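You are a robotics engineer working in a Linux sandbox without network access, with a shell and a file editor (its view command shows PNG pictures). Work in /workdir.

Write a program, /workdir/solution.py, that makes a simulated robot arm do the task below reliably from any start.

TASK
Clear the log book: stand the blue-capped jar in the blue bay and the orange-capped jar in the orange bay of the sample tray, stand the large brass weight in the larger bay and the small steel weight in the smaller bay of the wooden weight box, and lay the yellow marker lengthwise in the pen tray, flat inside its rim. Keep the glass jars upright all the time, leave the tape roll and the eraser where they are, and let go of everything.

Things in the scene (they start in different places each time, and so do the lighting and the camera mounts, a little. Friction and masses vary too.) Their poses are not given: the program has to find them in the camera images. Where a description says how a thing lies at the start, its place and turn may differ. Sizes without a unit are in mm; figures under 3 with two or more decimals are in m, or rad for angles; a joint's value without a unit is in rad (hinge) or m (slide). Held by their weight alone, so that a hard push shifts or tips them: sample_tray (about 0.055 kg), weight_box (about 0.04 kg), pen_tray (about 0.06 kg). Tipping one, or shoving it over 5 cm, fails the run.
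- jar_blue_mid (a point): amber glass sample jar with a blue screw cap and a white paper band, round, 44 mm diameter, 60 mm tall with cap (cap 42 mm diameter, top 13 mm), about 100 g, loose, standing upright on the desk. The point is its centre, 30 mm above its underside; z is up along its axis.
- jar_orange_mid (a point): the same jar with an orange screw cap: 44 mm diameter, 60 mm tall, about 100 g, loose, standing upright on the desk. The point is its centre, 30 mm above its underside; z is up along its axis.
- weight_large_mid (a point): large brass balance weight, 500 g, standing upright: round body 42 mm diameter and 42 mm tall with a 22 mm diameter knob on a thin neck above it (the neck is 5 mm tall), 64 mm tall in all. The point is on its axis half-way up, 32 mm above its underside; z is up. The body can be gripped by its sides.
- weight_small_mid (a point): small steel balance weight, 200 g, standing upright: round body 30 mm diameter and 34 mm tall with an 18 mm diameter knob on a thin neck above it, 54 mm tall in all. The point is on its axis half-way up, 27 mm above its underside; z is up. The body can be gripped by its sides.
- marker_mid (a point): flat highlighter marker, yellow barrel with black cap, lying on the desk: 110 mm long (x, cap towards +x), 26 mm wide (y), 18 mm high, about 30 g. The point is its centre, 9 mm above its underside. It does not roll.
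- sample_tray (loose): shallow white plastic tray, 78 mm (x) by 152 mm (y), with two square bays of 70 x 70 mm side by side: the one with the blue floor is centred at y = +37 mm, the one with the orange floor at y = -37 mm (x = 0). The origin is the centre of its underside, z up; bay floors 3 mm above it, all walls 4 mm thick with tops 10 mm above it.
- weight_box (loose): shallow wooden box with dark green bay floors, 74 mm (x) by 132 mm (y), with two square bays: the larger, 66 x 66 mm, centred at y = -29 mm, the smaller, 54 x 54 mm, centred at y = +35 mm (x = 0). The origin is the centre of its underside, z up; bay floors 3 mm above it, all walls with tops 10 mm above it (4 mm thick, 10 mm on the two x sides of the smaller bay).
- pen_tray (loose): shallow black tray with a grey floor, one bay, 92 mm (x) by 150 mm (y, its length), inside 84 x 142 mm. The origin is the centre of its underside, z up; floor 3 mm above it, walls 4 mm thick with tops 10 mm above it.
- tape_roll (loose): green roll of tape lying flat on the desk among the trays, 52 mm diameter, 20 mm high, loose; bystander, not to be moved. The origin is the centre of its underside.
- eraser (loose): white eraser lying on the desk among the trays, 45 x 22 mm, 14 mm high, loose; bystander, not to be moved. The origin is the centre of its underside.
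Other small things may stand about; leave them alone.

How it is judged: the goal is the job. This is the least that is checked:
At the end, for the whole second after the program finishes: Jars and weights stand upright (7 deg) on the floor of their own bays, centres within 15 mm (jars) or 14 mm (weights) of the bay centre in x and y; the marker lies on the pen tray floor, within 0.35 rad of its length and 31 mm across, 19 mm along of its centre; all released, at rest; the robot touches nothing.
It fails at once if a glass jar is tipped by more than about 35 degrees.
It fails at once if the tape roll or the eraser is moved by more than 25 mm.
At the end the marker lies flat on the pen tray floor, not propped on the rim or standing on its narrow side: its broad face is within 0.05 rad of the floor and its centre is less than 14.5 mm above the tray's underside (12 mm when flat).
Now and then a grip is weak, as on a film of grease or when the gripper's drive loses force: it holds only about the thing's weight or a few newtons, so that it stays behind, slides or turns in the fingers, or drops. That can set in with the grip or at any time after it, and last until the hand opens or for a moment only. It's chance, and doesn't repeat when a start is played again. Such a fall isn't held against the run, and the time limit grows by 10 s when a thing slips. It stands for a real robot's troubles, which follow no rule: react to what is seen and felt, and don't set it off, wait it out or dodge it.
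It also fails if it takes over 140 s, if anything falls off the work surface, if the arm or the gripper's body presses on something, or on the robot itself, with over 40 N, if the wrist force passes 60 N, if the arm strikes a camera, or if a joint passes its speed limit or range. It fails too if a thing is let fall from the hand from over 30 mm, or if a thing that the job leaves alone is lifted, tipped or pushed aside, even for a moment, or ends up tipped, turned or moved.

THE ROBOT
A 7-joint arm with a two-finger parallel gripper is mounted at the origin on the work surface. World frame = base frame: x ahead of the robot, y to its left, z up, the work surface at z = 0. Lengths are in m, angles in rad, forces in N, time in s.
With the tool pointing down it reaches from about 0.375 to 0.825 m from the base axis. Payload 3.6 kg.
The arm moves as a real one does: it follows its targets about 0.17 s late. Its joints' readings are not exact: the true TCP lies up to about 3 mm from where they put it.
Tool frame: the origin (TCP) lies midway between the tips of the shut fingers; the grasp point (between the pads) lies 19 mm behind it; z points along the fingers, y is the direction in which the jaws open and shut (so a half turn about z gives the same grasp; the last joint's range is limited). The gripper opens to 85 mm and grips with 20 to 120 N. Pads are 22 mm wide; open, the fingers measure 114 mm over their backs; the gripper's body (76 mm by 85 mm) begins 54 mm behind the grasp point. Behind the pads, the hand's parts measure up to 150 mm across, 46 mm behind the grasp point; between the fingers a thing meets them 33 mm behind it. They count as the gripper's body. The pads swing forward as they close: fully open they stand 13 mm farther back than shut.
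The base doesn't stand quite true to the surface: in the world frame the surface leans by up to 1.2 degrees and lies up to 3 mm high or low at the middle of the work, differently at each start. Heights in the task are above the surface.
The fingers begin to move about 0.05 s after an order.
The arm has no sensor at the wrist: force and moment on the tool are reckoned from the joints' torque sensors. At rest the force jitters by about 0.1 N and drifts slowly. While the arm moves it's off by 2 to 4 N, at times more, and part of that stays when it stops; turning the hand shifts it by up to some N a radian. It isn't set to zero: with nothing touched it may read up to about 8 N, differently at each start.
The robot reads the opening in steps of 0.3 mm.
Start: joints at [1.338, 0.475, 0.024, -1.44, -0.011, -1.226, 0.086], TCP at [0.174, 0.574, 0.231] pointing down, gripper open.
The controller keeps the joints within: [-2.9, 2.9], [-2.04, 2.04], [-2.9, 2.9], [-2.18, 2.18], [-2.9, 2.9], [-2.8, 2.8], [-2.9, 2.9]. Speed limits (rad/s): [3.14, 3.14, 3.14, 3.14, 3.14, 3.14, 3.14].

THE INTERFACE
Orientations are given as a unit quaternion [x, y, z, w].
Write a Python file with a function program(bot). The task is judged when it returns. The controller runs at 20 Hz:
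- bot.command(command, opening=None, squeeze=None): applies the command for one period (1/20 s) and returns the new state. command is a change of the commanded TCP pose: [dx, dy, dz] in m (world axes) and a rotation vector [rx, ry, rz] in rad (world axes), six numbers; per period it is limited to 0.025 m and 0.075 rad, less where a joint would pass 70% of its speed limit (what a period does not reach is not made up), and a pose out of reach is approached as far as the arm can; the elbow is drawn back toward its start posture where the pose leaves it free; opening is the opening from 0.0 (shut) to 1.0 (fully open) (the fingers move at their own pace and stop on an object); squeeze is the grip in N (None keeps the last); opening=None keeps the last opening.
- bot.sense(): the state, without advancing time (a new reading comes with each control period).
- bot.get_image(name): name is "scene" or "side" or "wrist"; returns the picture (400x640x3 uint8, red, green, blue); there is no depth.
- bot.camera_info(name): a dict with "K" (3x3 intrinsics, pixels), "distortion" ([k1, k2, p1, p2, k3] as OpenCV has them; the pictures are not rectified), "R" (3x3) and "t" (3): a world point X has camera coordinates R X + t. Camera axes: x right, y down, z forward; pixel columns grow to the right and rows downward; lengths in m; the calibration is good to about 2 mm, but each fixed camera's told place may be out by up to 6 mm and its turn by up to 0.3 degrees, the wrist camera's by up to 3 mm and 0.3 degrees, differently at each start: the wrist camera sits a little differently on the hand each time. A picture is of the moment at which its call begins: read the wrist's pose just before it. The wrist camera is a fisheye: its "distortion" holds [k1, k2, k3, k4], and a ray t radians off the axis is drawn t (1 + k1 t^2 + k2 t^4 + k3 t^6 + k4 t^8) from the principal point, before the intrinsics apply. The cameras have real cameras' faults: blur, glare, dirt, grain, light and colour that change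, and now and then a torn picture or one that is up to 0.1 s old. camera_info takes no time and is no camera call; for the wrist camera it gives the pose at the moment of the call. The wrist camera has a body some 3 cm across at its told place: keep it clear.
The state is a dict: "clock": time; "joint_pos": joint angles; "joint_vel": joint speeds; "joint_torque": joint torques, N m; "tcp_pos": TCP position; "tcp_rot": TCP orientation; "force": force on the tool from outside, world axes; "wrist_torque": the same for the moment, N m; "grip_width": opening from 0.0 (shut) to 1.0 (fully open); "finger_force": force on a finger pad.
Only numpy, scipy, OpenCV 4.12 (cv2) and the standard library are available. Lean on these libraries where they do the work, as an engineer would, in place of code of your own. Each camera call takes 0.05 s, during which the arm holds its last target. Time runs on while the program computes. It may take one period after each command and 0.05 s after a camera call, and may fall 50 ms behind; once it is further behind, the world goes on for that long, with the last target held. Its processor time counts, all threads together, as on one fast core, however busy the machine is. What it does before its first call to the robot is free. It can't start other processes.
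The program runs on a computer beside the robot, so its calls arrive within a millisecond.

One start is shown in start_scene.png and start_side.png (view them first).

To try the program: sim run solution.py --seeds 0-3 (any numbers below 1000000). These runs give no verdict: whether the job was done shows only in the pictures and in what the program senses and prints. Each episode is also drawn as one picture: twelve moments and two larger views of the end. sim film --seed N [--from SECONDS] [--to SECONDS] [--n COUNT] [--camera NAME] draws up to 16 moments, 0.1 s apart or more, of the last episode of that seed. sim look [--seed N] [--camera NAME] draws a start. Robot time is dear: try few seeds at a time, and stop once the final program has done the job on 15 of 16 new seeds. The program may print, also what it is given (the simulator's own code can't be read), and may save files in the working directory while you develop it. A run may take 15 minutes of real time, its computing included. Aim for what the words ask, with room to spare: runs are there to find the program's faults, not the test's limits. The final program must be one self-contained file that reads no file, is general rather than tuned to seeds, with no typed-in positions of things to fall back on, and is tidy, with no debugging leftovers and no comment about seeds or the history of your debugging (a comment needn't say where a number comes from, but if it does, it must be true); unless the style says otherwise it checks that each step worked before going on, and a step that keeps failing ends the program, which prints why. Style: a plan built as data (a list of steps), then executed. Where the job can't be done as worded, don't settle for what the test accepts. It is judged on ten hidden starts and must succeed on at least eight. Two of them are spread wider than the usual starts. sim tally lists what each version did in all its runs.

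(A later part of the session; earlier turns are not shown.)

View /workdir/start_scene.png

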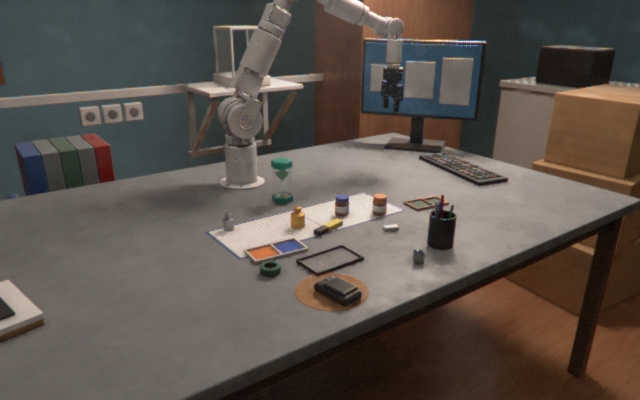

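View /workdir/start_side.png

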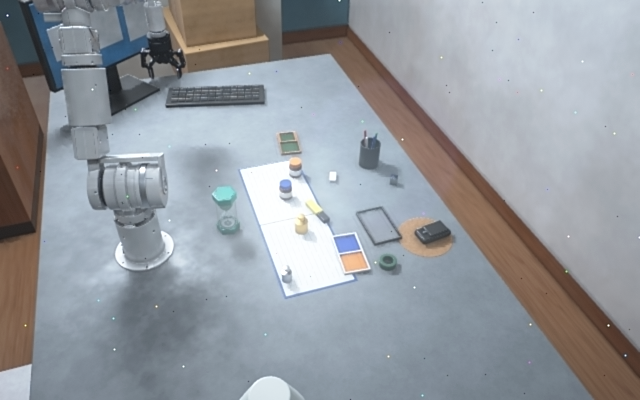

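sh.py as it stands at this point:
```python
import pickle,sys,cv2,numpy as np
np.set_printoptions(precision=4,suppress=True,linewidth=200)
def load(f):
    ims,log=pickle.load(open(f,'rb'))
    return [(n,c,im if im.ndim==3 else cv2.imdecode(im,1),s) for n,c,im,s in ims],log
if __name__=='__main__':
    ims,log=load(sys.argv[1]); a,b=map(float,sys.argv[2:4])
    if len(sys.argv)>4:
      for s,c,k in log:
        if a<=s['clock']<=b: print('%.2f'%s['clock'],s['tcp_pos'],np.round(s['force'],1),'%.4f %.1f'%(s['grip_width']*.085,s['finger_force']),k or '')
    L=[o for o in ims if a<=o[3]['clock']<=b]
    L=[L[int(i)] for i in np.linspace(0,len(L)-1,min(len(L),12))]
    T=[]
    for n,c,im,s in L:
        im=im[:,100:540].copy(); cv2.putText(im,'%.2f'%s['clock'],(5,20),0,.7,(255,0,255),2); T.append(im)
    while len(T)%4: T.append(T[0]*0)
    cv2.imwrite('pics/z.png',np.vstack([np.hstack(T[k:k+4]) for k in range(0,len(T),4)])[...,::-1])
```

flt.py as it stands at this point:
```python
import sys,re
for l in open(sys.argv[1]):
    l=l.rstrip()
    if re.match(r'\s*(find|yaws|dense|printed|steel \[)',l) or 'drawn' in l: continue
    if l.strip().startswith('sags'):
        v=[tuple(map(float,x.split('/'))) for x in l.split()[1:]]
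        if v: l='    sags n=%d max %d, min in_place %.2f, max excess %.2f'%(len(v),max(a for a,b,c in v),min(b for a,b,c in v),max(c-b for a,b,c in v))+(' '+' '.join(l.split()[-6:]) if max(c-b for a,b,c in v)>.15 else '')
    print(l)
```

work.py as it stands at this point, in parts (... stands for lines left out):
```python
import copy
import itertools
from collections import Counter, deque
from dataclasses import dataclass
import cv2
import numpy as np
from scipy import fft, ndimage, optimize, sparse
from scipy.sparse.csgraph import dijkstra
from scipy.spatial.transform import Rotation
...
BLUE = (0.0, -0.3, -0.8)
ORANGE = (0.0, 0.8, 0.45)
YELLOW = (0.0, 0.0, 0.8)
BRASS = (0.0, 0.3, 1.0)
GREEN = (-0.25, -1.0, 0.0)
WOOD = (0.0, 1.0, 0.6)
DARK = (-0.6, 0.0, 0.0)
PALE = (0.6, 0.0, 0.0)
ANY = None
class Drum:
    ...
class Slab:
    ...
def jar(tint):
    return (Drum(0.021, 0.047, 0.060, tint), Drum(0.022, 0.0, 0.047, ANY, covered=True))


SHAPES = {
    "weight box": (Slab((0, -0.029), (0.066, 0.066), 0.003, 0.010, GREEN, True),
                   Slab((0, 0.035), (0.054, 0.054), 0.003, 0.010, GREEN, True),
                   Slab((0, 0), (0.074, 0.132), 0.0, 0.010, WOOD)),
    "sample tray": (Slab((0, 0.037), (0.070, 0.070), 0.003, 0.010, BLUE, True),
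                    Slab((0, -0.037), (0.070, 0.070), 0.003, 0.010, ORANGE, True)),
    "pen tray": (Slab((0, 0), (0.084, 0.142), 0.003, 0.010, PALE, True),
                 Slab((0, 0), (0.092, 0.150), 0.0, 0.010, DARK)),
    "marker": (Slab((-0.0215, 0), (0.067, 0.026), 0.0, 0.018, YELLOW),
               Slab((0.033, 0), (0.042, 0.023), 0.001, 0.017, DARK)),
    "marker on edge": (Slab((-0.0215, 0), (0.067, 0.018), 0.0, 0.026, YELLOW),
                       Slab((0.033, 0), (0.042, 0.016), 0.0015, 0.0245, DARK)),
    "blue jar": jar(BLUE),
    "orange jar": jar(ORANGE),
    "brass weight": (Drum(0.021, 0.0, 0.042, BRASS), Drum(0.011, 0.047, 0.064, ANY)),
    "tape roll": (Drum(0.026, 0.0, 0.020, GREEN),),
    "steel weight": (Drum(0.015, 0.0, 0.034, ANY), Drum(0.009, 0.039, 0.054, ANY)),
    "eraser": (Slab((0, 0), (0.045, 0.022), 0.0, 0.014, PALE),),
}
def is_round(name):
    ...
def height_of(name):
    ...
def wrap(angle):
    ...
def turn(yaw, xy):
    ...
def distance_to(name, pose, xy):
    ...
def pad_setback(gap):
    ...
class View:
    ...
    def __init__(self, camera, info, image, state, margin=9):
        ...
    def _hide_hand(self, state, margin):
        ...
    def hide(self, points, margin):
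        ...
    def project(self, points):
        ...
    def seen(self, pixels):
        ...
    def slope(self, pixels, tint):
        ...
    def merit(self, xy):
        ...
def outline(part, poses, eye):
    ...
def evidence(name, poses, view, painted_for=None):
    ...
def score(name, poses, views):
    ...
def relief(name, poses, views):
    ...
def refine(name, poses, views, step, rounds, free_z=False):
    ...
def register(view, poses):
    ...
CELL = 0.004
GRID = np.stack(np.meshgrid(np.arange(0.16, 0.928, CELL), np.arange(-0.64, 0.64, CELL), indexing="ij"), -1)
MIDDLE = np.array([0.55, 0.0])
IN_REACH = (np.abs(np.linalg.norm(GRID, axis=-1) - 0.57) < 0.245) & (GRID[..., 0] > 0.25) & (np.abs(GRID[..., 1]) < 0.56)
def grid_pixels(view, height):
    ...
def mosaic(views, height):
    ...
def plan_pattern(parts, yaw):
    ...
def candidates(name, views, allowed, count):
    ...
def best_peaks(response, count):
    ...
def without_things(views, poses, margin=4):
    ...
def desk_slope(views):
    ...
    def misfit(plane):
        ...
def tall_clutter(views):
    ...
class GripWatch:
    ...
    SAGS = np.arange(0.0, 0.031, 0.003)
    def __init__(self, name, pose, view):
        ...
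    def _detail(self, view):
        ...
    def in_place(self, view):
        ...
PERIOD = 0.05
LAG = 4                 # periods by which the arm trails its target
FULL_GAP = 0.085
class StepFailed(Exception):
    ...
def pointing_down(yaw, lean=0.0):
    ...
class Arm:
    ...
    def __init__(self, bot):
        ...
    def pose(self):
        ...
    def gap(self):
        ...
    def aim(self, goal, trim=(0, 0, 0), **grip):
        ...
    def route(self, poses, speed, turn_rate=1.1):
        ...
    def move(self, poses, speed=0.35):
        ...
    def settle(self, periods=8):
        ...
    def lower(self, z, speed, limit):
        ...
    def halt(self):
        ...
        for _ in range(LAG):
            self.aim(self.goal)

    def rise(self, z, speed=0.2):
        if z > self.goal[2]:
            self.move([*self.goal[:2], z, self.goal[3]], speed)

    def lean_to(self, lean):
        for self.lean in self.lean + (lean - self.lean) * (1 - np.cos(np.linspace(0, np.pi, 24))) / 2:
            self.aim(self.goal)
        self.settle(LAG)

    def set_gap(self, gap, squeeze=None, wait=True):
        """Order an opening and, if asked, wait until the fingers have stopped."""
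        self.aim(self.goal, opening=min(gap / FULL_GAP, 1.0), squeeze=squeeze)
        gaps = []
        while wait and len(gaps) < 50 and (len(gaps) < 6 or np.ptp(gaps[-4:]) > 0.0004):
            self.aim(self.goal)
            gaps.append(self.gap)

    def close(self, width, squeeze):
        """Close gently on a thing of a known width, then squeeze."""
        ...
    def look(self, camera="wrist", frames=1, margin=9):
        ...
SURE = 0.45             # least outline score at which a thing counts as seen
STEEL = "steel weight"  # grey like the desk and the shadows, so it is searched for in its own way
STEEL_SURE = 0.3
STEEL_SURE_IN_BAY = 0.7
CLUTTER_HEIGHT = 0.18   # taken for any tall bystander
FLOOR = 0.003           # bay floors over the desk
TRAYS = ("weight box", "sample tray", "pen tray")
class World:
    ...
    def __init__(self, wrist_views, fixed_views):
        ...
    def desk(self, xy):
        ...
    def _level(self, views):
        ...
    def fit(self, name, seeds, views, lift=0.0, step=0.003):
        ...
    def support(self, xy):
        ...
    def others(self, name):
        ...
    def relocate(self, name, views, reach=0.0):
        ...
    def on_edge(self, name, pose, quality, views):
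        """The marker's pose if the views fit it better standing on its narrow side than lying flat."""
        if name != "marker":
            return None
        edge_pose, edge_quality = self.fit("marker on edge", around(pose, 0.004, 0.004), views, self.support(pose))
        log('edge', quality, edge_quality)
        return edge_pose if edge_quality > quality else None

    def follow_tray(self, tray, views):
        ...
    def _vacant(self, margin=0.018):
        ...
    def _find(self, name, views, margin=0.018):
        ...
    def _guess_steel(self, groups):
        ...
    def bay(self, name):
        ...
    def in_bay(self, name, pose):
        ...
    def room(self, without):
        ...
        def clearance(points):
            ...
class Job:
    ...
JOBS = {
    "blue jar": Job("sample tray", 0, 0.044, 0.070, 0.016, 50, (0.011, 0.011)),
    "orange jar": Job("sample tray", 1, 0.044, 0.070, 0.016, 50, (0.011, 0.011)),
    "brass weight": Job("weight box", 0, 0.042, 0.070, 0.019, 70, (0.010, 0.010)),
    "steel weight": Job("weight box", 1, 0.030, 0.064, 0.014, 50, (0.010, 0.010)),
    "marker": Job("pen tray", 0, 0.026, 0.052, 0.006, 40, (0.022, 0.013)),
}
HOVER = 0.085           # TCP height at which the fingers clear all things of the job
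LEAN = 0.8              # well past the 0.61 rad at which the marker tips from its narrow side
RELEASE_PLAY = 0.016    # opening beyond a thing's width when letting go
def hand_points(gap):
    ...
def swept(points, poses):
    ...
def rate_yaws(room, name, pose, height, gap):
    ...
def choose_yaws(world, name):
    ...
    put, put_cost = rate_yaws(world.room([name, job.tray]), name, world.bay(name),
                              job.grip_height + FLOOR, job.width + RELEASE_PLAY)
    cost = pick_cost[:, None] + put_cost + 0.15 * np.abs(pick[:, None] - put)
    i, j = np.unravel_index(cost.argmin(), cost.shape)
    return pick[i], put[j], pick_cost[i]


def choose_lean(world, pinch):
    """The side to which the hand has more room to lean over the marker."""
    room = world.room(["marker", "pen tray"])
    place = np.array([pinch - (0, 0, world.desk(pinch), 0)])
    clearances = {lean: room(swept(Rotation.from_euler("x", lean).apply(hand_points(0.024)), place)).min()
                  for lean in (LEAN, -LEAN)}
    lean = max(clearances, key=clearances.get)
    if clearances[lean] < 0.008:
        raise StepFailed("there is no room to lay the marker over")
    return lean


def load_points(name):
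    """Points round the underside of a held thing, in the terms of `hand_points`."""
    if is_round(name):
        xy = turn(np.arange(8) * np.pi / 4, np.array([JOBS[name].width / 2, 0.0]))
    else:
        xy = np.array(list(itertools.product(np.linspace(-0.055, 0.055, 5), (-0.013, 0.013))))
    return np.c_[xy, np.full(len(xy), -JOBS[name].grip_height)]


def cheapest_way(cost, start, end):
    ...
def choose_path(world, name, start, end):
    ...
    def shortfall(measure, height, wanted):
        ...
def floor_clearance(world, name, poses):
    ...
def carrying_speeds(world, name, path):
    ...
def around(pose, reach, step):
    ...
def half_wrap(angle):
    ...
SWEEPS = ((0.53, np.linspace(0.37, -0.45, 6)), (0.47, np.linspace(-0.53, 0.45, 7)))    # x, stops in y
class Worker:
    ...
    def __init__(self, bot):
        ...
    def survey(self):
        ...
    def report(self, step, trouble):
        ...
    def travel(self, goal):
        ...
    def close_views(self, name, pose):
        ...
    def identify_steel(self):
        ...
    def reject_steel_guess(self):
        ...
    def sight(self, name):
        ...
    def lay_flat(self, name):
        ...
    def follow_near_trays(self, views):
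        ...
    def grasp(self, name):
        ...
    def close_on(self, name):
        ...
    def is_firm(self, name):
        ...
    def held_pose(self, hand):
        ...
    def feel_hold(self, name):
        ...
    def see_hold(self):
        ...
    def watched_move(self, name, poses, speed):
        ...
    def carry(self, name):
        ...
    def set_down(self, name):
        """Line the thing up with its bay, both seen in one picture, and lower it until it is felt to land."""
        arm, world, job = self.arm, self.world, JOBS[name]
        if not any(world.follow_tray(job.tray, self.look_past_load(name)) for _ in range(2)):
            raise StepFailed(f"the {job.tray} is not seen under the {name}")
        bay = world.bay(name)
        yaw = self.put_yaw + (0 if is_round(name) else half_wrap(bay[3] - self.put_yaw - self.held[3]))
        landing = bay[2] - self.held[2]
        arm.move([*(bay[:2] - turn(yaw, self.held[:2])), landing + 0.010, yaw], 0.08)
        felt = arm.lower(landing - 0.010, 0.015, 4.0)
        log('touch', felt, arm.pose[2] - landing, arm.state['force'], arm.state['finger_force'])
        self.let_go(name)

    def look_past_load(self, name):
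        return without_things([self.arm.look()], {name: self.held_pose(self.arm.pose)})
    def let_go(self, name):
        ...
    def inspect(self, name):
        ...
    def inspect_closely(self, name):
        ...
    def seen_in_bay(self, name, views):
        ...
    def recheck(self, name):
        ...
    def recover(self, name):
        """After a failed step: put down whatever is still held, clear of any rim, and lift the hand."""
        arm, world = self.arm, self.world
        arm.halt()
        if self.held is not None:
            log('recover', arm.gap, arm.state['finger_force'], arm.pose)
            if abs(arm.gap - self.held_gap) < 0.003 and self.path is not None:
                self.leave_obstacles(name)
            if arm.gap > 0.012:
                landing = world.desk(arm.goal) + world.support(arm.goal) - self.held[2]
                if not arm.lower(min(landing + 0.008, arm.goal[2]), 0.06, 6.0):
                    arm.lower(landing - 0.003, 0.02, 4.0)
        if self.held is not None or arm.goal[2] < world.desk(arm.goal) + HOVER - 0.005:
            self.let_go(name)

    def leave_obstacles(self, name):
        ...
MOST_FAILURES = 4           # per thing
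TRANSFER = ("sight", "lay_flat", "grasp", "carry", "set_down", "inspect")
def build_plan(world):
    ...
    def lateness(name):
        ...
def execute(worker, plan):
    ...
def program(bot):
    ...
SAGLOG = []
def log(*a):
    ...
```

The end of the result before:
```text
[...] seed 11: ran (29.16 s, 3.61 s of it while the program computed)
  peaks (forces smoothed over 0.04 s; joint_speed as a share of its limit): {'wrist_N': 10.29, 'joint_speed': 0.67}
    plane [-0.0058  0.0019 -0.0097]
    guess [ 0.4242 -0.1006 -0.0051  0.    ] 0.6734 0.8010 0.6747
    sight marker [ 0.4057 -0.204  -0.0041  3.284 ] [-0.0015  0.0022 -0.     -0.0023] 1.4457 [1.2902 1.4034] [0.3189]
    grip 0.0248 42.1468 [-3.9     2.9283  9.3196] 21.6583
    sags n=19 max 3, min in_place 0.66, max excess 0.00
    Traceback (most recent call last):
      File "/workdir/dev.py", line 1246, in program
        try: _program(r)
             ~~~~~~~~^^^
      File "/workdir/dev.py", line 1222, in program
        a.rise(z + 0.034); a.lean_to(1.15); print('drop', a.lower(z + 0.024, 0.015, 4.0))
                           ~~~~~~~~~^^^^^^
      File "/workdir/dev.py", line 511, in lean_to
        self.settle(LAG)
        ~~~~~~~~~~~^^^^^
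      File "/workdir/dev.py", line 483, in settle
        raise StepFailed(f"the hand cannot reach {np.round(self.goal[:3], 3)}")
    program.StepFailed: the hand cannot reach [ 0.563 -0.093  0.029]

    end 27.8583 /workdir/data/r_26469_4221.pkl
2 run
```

```bash
cd /workdir; cat > e4.py <<'E'
exec(open('ed.py').read())
between("    def lean_to","    def set_gap",'''    def lean_to(self, lean):
        """Turn the hand sideways about the TCP, slowly: the whole arm has to swing for it."""
        if lean != self.lean:
            start = self.lean
            for phase in np.linspace(0, np.pi, int(55 * abs(lean - start)) + 4):
                self.lean = lean + (start - lean) * (1 + np.cos(phase)) / 2
                self.aim(self.goal)
            self.settle()

''')
between("def choose_lean","def load_points",'''def choose_lean(world, pinch):
    """The side to lean the hand to over the marker: one with room, where the wrist stays in easy reach."""
    room = world.room(["marker", "pen tray"])
    place = np.array([pinch - (0, 0, world.desk(pinch), 0)])
    leans = [lean for lean in (LEAN, -LEAN)
             if room(swept(Rotation.from_euler("x", lean).apply(hand_points(0.024)), place)).min() > 0.008]
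    if not leans:
        raise StepFailed("there is no room to lay the marker over")

    def strain(lean):
        wrist = pinch[:3] - pointing_down(pinch[3], lean).apply([0, 0, 0.3])
        return abs(np.hypot(*wrist[:2]) - 0.62)
    return min(leans, key=strain)


''')
rep('''            self.let_go(name)

    def leave''','''            self.let_go(name)
        arm.lean_to(0.0)

    def leave''')
open('work.py','w').write(s)
E
python3 e4.py; python3 - <<'E'
from work import *
from sh import load
ims,lg=load('data/r_26293_31530.pkl')
o=ims[-1]; v=[View(*o)]; s=o[3]
x=Rotation.from_quat(s['tcp_rot']).apply([1,0,0]); y=np.arctan2(x[1],x[0]); z=s['tcp_pos'][2]-.105+.003
log([refine(n,np.vstack([around(np.r_[s['tcp_pos'][:2],z,y+k],.008,.008) for k in (0,np.pi)]),v,.003,6)[1].max() for n in ('marker','marker on edge')])
E
cat > edge.txt <<'E'


def program(bot):
    w = Worker(bot); w.survey(); a = w.arm; n = 'marker'
    for s in ('sight', 'grasp', 'carry'): getattr(w, s)(n)
    p = w.held_pose(a.pose); z = w.world.desk(a.goal)
    L = np.sign(choose_lean(w.world, a.goal)) * 1.4
    a.rise(z + 0.08); a.lean_to(L); print('drop', a.lower(z + 0.036, 0.03, 4.0))
    a.set_gap(0.030); a.move(a.goal - np.r_[pointing_down(a.goal[3], L).apply([0, 0, 0.035]), 0], 0.06)
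    a.rise(z + 0.11); a.lean_to(0); w.held = None; w.world.poses[n] = p
    w.mishaps[n] = 1
    execute(w, [(s, n) for s in TRANSFER]); print('Done')
E
cat work.py edge.txt rec.txt > dev.py; sim run dev.py --seeds 3,11,6 > o.txt; python3 flt.py o.txt | grep -v -E "^    (lift|held)"
```

```text
[0.95   1.3071]
seed 3: ran (63.14 s, 4.44 s of it while the program computed)
  peaks (forces smoothed over 0.04 s; joint_speed as a share of its limit): {'wrist_N': 11.47, 'joint_speed': 0.46}
    plane [-0.0018  0.0169  0.0037]
    guess [ 0.5466 -0.0268 -0.0019  0.    ] 0.5302 1.0759 1.0096
    sight marker [ 0.4705 -0.2247 -0.004   0.6751] [0.0021 0.0011 0.     0.    ] 1.4613 [1.3187 1.4031] [0.1808]
    grip 0.0245 41.4522 [ 1.9702 -0.4734  5.1426] 22.0083
    sags n=23 max 3, min in_place 0.70, max excess 0.00
    drop True
    tray pen tray [-0.0001 -0.0012 -0.0001  0.0064] 1.3062 0.9086
    sight marker [ 0.5452 -0.4216 -0.0004 -1.8059] [ 0.0143  0.0006 -0.019  -0.2523] 1.3831 [1.1021 1.393 ] [0.1282]
    edge 1.3831 0.9510
    grip 0.0245 42.2971 [-1.2385 -0.3596  9.7316] 45.7083
    sags
    45.9 s, carry: the grip on the marker gave way
    recover 0.0257 1.8836 [ 0.5438 -0.4207  0.0036 -1.8057]
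    tray pen tray [ 0.0002  0.0013  0.     -0.0043] 1.1613 0.9086
    leave False -0.0440 0.0006 0 0 3
    tray pen tray [-0.0005 -0.0016 -0.      0.0084] 1.2991 0.9086
    sight marker [ 0.5453 -0.4225 -0.0004 -1.7845] [-0.0009 -0.0001  0.0009  0.0198] 1.4930 [1.2902 1.4691] [0.1064]
    edge 1.4930 1.0053
    grip 0.0257 1.3418 [-0.641  -1.7672  1.2855] 54.8750
    54.9 s, grasp: the grip on the marker is weak
    grip 0.0245 42.2624 [-0.6616 -1.5897  6.3526] 56.2250
    sags n=8 max 0, min in_place 0.80, max excess 0.00
    tray pen tray [-0.0004  0.0027  0.      0.0084] 1.1768 0.9086
    touch True -0.0001 [-0.192  -0.728  15.1482] 43.0943
    tray pen tray [ 0.0006 -0.0023 -0.     -0.0127] 1.3263 0.9086
    INSPECT marker [-0.0011  0.0017] 1.5426 0.0065 61.7333
    edge 1.5426 1.0511
    Done
    end 61.7333 /workdir/data/r_26640_9639.pkl
seed 11: stopped at 33.34 s: the arm or the gripper's body pressed on something with over 40 N (gripper body on table_c0) (33.34 s, 3.55 s of it while the program computed)
  peaks (forces smoothed over 0.04 s; joint_speed as a share of its limit): {'wrist_N': 30.32, 'joint_speed': 0.41}
    plane [-0.0058  0.0019 -0.0097]
    guess [ 0.424  -0.1008 -0.0051  0.    ] 0.6734 0.8002 0.6792
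    sight marker [ 0.4058 -0.204  -0.0041  3.284 ] [-0.0014  0.0022 -0.     -0.0023] 1.4461 [1.2861 1.4069] [0.3178]
    grip 0.0248 42.1429 [-3.5889  2.9723  9.1704] 21.5583
    sags n=20 max 0, min in_place 0.65, max excess 0.00
    drop True
seed 6: ran (41.79 s, 3.69 s of it while the program computed)
  peaks (forces smoothed over 0.04 s; joint_speed as a share of its limit): {'wrist_N': 11.91, 'joint_speed': 0.7}
    plane [ 0.0008 -0.0202  0.0021]
    guess [ 0.5502 -0.1142  0.0006  0.    ] 0.3537 0.4305 0.3554
    sight marker [0.5245 0.0629 0.0015 0.6308] [-0.0009 -0.0011  0.      0.0087] 1.2820 [1.1745 1.2548] [0.3819]
    grip 0.0248 41.9775 [-0.0491  1.9575  1.0232] 22.6333
    sags n=21 max 3, min in_place 0.63, max excess 0.00
    drop True
    Traceback (most recent call last):
      File "/workdir/dev.py", line 1250, in program
        try: _program(r)
             ~~~~~~~~^^^
      File "/workdir/dev.py", line 1233, in program
        a.rise(z + 0.11); a.lean_to(0); w.held = None; w.world.poses[n] = p
                          ~~~~~~~~~^^^
      File "/workdir/dev.py", line 515, in lean_to
        self.settle()
        ~~~~~~~~~~~^^
      File "/workdir/dev.py", line 483, in settle
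        raise StepFailed(f"the hand cannot reach {np.round(self.goal[:3], 3)}")
    program.StepFailed: the hand cannot reach [ 0.685 -0.014  0.107]

    end 40.4333 /workdir/data/r_26600_9641.pkl
3 run
```

```bash
cd /workdir; cat > edge.txt <<'E'


def program(bot):
    w = Worker(bot); w.survey(); a = w.arm; n = 'marker'
    for k, (off, lean) in enumerate(((0.036, 0.6), (0.040, 0.8), (0.033, 0.8), (0.037, 0.4))):
        for s in ('sight', 'grasp', 'carry'):
            if w.edge_pose is None:
                try: getattr(w, s)(n)
                except StepFailed as e: print(e); w.recover(n); break
        if w.edge_pose is not None: break
        if w.held is None: continue
        z = w.world.desk(a.goal); L = np.sign(choose_lean(w.world, a.goal)) * lean
        side = pointing_down(a.goal[3], L).apply([0, 0, 1]) * (1, 1, 0); side /= np.linalg.norm(side)
        p = w.held_pose(a.pose)
        a.move(a.goal + np.r_[side * (off + 0.004), 0] * 1 + (0, 0, 0.008, 0), 0.1); a.lean_to(L)
        a.set_gap(0.04); a.rise(z + 0.11); a.lean_to(0); w.held = None; w.world.poses[n] = p + np.r_[side * 0.02, 0]
        w.mishaps[n] = 1
    execute(w, [(s, n) for s in TRANSFER]); print('Done')
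E
cat work.py edge.txt rec.txt > dev.py; sim run dev.py --seeds 3,11 > o.txt; python3 flt.py o.txt | grep -v -E "^    (lift|held|sags|grip)"
```

```text
seed 3: ran (62.53 s, 3.73 s of it while the program computed)
  peaks (forces smoothed over 0.04 s; joint_speed as a share of its limit): {'wrist_N': 11.08, 'joint_speed': 0.46}
    plane [-0.0018  0.0169  0.0037]
    guess [ 0.5464 -0.0252 -0.0019  0.    ] 0.5302 1.0778 1.0766
    sight marker [ 0.4704 -0.2248 -0.004   0.6751] [0.002 0.001 0.    0.   ] 1.4609 [1.3232 1.3997] [0.174]
    tray pen tray [ 0.0005 -0.0019 -0.0001  0.0083] 1.2136 0.9086
    sight marker [ 0.5547 -0.4223 -0.0003 -1.5856] [ 0.0038 -0.0005 -0.0188 -0.032 ] 1.0129 [0.988  0.9401] [0.2193]
    edge 1.0129 1.5844
    tray pen tray [-0.001   0.0006  0.      0.0107] 1.2748 0.9086
    sight marker [ 0.5586 -0.4187 -0.0002 -1.4663] [0.0038 0.0035 0.0001 0.1193] 0.9853 [0.9706 0.8926] [0.0162]
    edge 0.9853 1.4171
    37.5 s, lay_flat: the marker stands on its narrow side
    pinch 0.0163 0.8000
    lean touch True 0.0020
    tray pen tray [ 0.0009 -0.0007 -0.     -0.0044] 1.2981 0.9086
    sight marker [ 0.5494 -0.425  -0.0004 -1.5626] [-0.0092 -0.0062 -0.0002 -0.0963] 1.5148 [1.3255 1.492 ] [0.2045]
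    edge 1.5148 1.0234
    tray pen tray [-0.0007  0.0019  0.     -0.0024] 1.1893 0.9086
    touch True -0.0001 [ 0.2479 -0.3097 13.2076] 42.9090
    tray pen tray [ 0.0002 -0.0016  0.     -0.0044] 1.3221 0.9086
    INSPECT marker [0.0008 0.0007] 1.5390 -0.0004 61.1083
    edge 1.5390 1.0528
    Done
    end 61.1083 /workdir/data/r_26811_16980.pkl
seed 11: ran (73.17 s, 5.22 s of it while the program computed)
  peaks (forces smoothed over 0.04 s; joint_speed as a share of its limit): {'wrist_N': 41.08, 'joint_speed': 0.41}
    plane [-0.0058  0.0022 -0.0093]
    guess [ 0.4242 -0.1007 -0.0051  0.    ] 0.6717 0.8003 0.6653
    sight marker [ 0.4057 -0.2041 -0.0042  3.2842] [-0.0014  0.0023 -0.      0.0012] 1.4423 [1.2856 1.4013] [0.3217]
    tray pen tray [-0.0042  0.0053 -0.0001  0.0095] 1.0659 0.8084
    sight marker [ 0.5372 -0.0915 -0.002   1.5743] [-0.005   0.0041 -0.02   -0.0015] 0.8996 [0.776  0.8802] [0.0394]
    edge 0.8996 1.2494
    tray pen tray [ 0.0005  0.0004 -0.0001 -0.0146] 1.0398 0.8084
    sight marker [ 0.537  -0.0914 -0.002   1.562 ] [-0.0002  0.0001  0.     -0.0123] 0.9045 [0.7432 0.9078] [0.0597]
    edge 0.9045 1.2309
    37.6 s, lay_flat: the marker stands on its narrow side
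    pinch 0.0179 -0.8000
    lean touch True 0.0141
    tray pen tray [-0.007  -0.0016 -0.      0.0127] 1.0208 0.8084
    sight marker [ 0.5317 -0.0945 -0.002   1.6327] [-0.0053 -0.0031  0.      0.0707] 1.4321 [1.4547 1.2676] [0.2644]
    edge 1.4321 0.9201
    55.5 s, grasp: the fingers closed to 28 mm on the marker
    tray pen tray [0.007  0.0027 0.     0.0182] 1.2586 0.8084
    sight marker [ 0.5291 -0.0946 -0.002   1.6841] [-0.0027 -0.0001 -0.      0.0514] 1.2046 [0.842  1.2946] [0.0751]
    edge 1.2046 0.8990
    62.8 s, grasp: the fingers closed to 28 mm on the marker
    tray pen tray [-0.0027 -0.0002 -0.      0.0089] 1.3162 0.8084
    sight marker [ 0.5277 -0.0946 -0.002   1.6725] [-0.0014  0.     -0.     -0.0115] 1.4789 [1.4979 1.3107] [0.2513]
    edge 1.4789 1.0406
    70.1 s, grasp: the fingers closed to 28 mm on the marker
    Traceback (most recent call last):
      File "/workdir/dev.py", line 1196, in execute
        getattr(worker, step)(name)
        ~~~~~~~~~~~~~~~~~~~~~^^^^^^
      File "/workdir/dev.py", line 1008, in grasp
        self.close_on(name)
        ~~~~~~~~~~~~~^^^^^^
      File "/workdir/dev.py", line 1029, in close_on
        raise StepFailed(f"the fingers closed to {arm.gap * 1000:.0f} mm on the {name}")
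    program.StepFailed: the fingers closed to 28 mm on the marker

    The above exception was the direct cause of the following exception:

    Traceback (most recent call last):
      File "/workdir/dev.py", line 1256, in program
        try: _program(r)
             ~~~~~~~~^^^
      File "/workdir/dev.py", line 1241, in program
        execute(w, [(s, n) for s in TRANSFER]); print('Done')
        ~~~~~~~^^^^^^^^^^^^^^^^^^^^^^^^^^^^^^^
      File "/workdir/dev.py", line 1202, in execute
        raise StepFailed(f"{MOST_FAILURES} steps failed with the {name}; the last: {failure}") from failure
    program.StepFailed: 4 steps failed with the marker; the last: the fingers closed to 28 mm on the marker

    end 71.7917 /workdir/data/r_26835_16979.pkl
2 run
```

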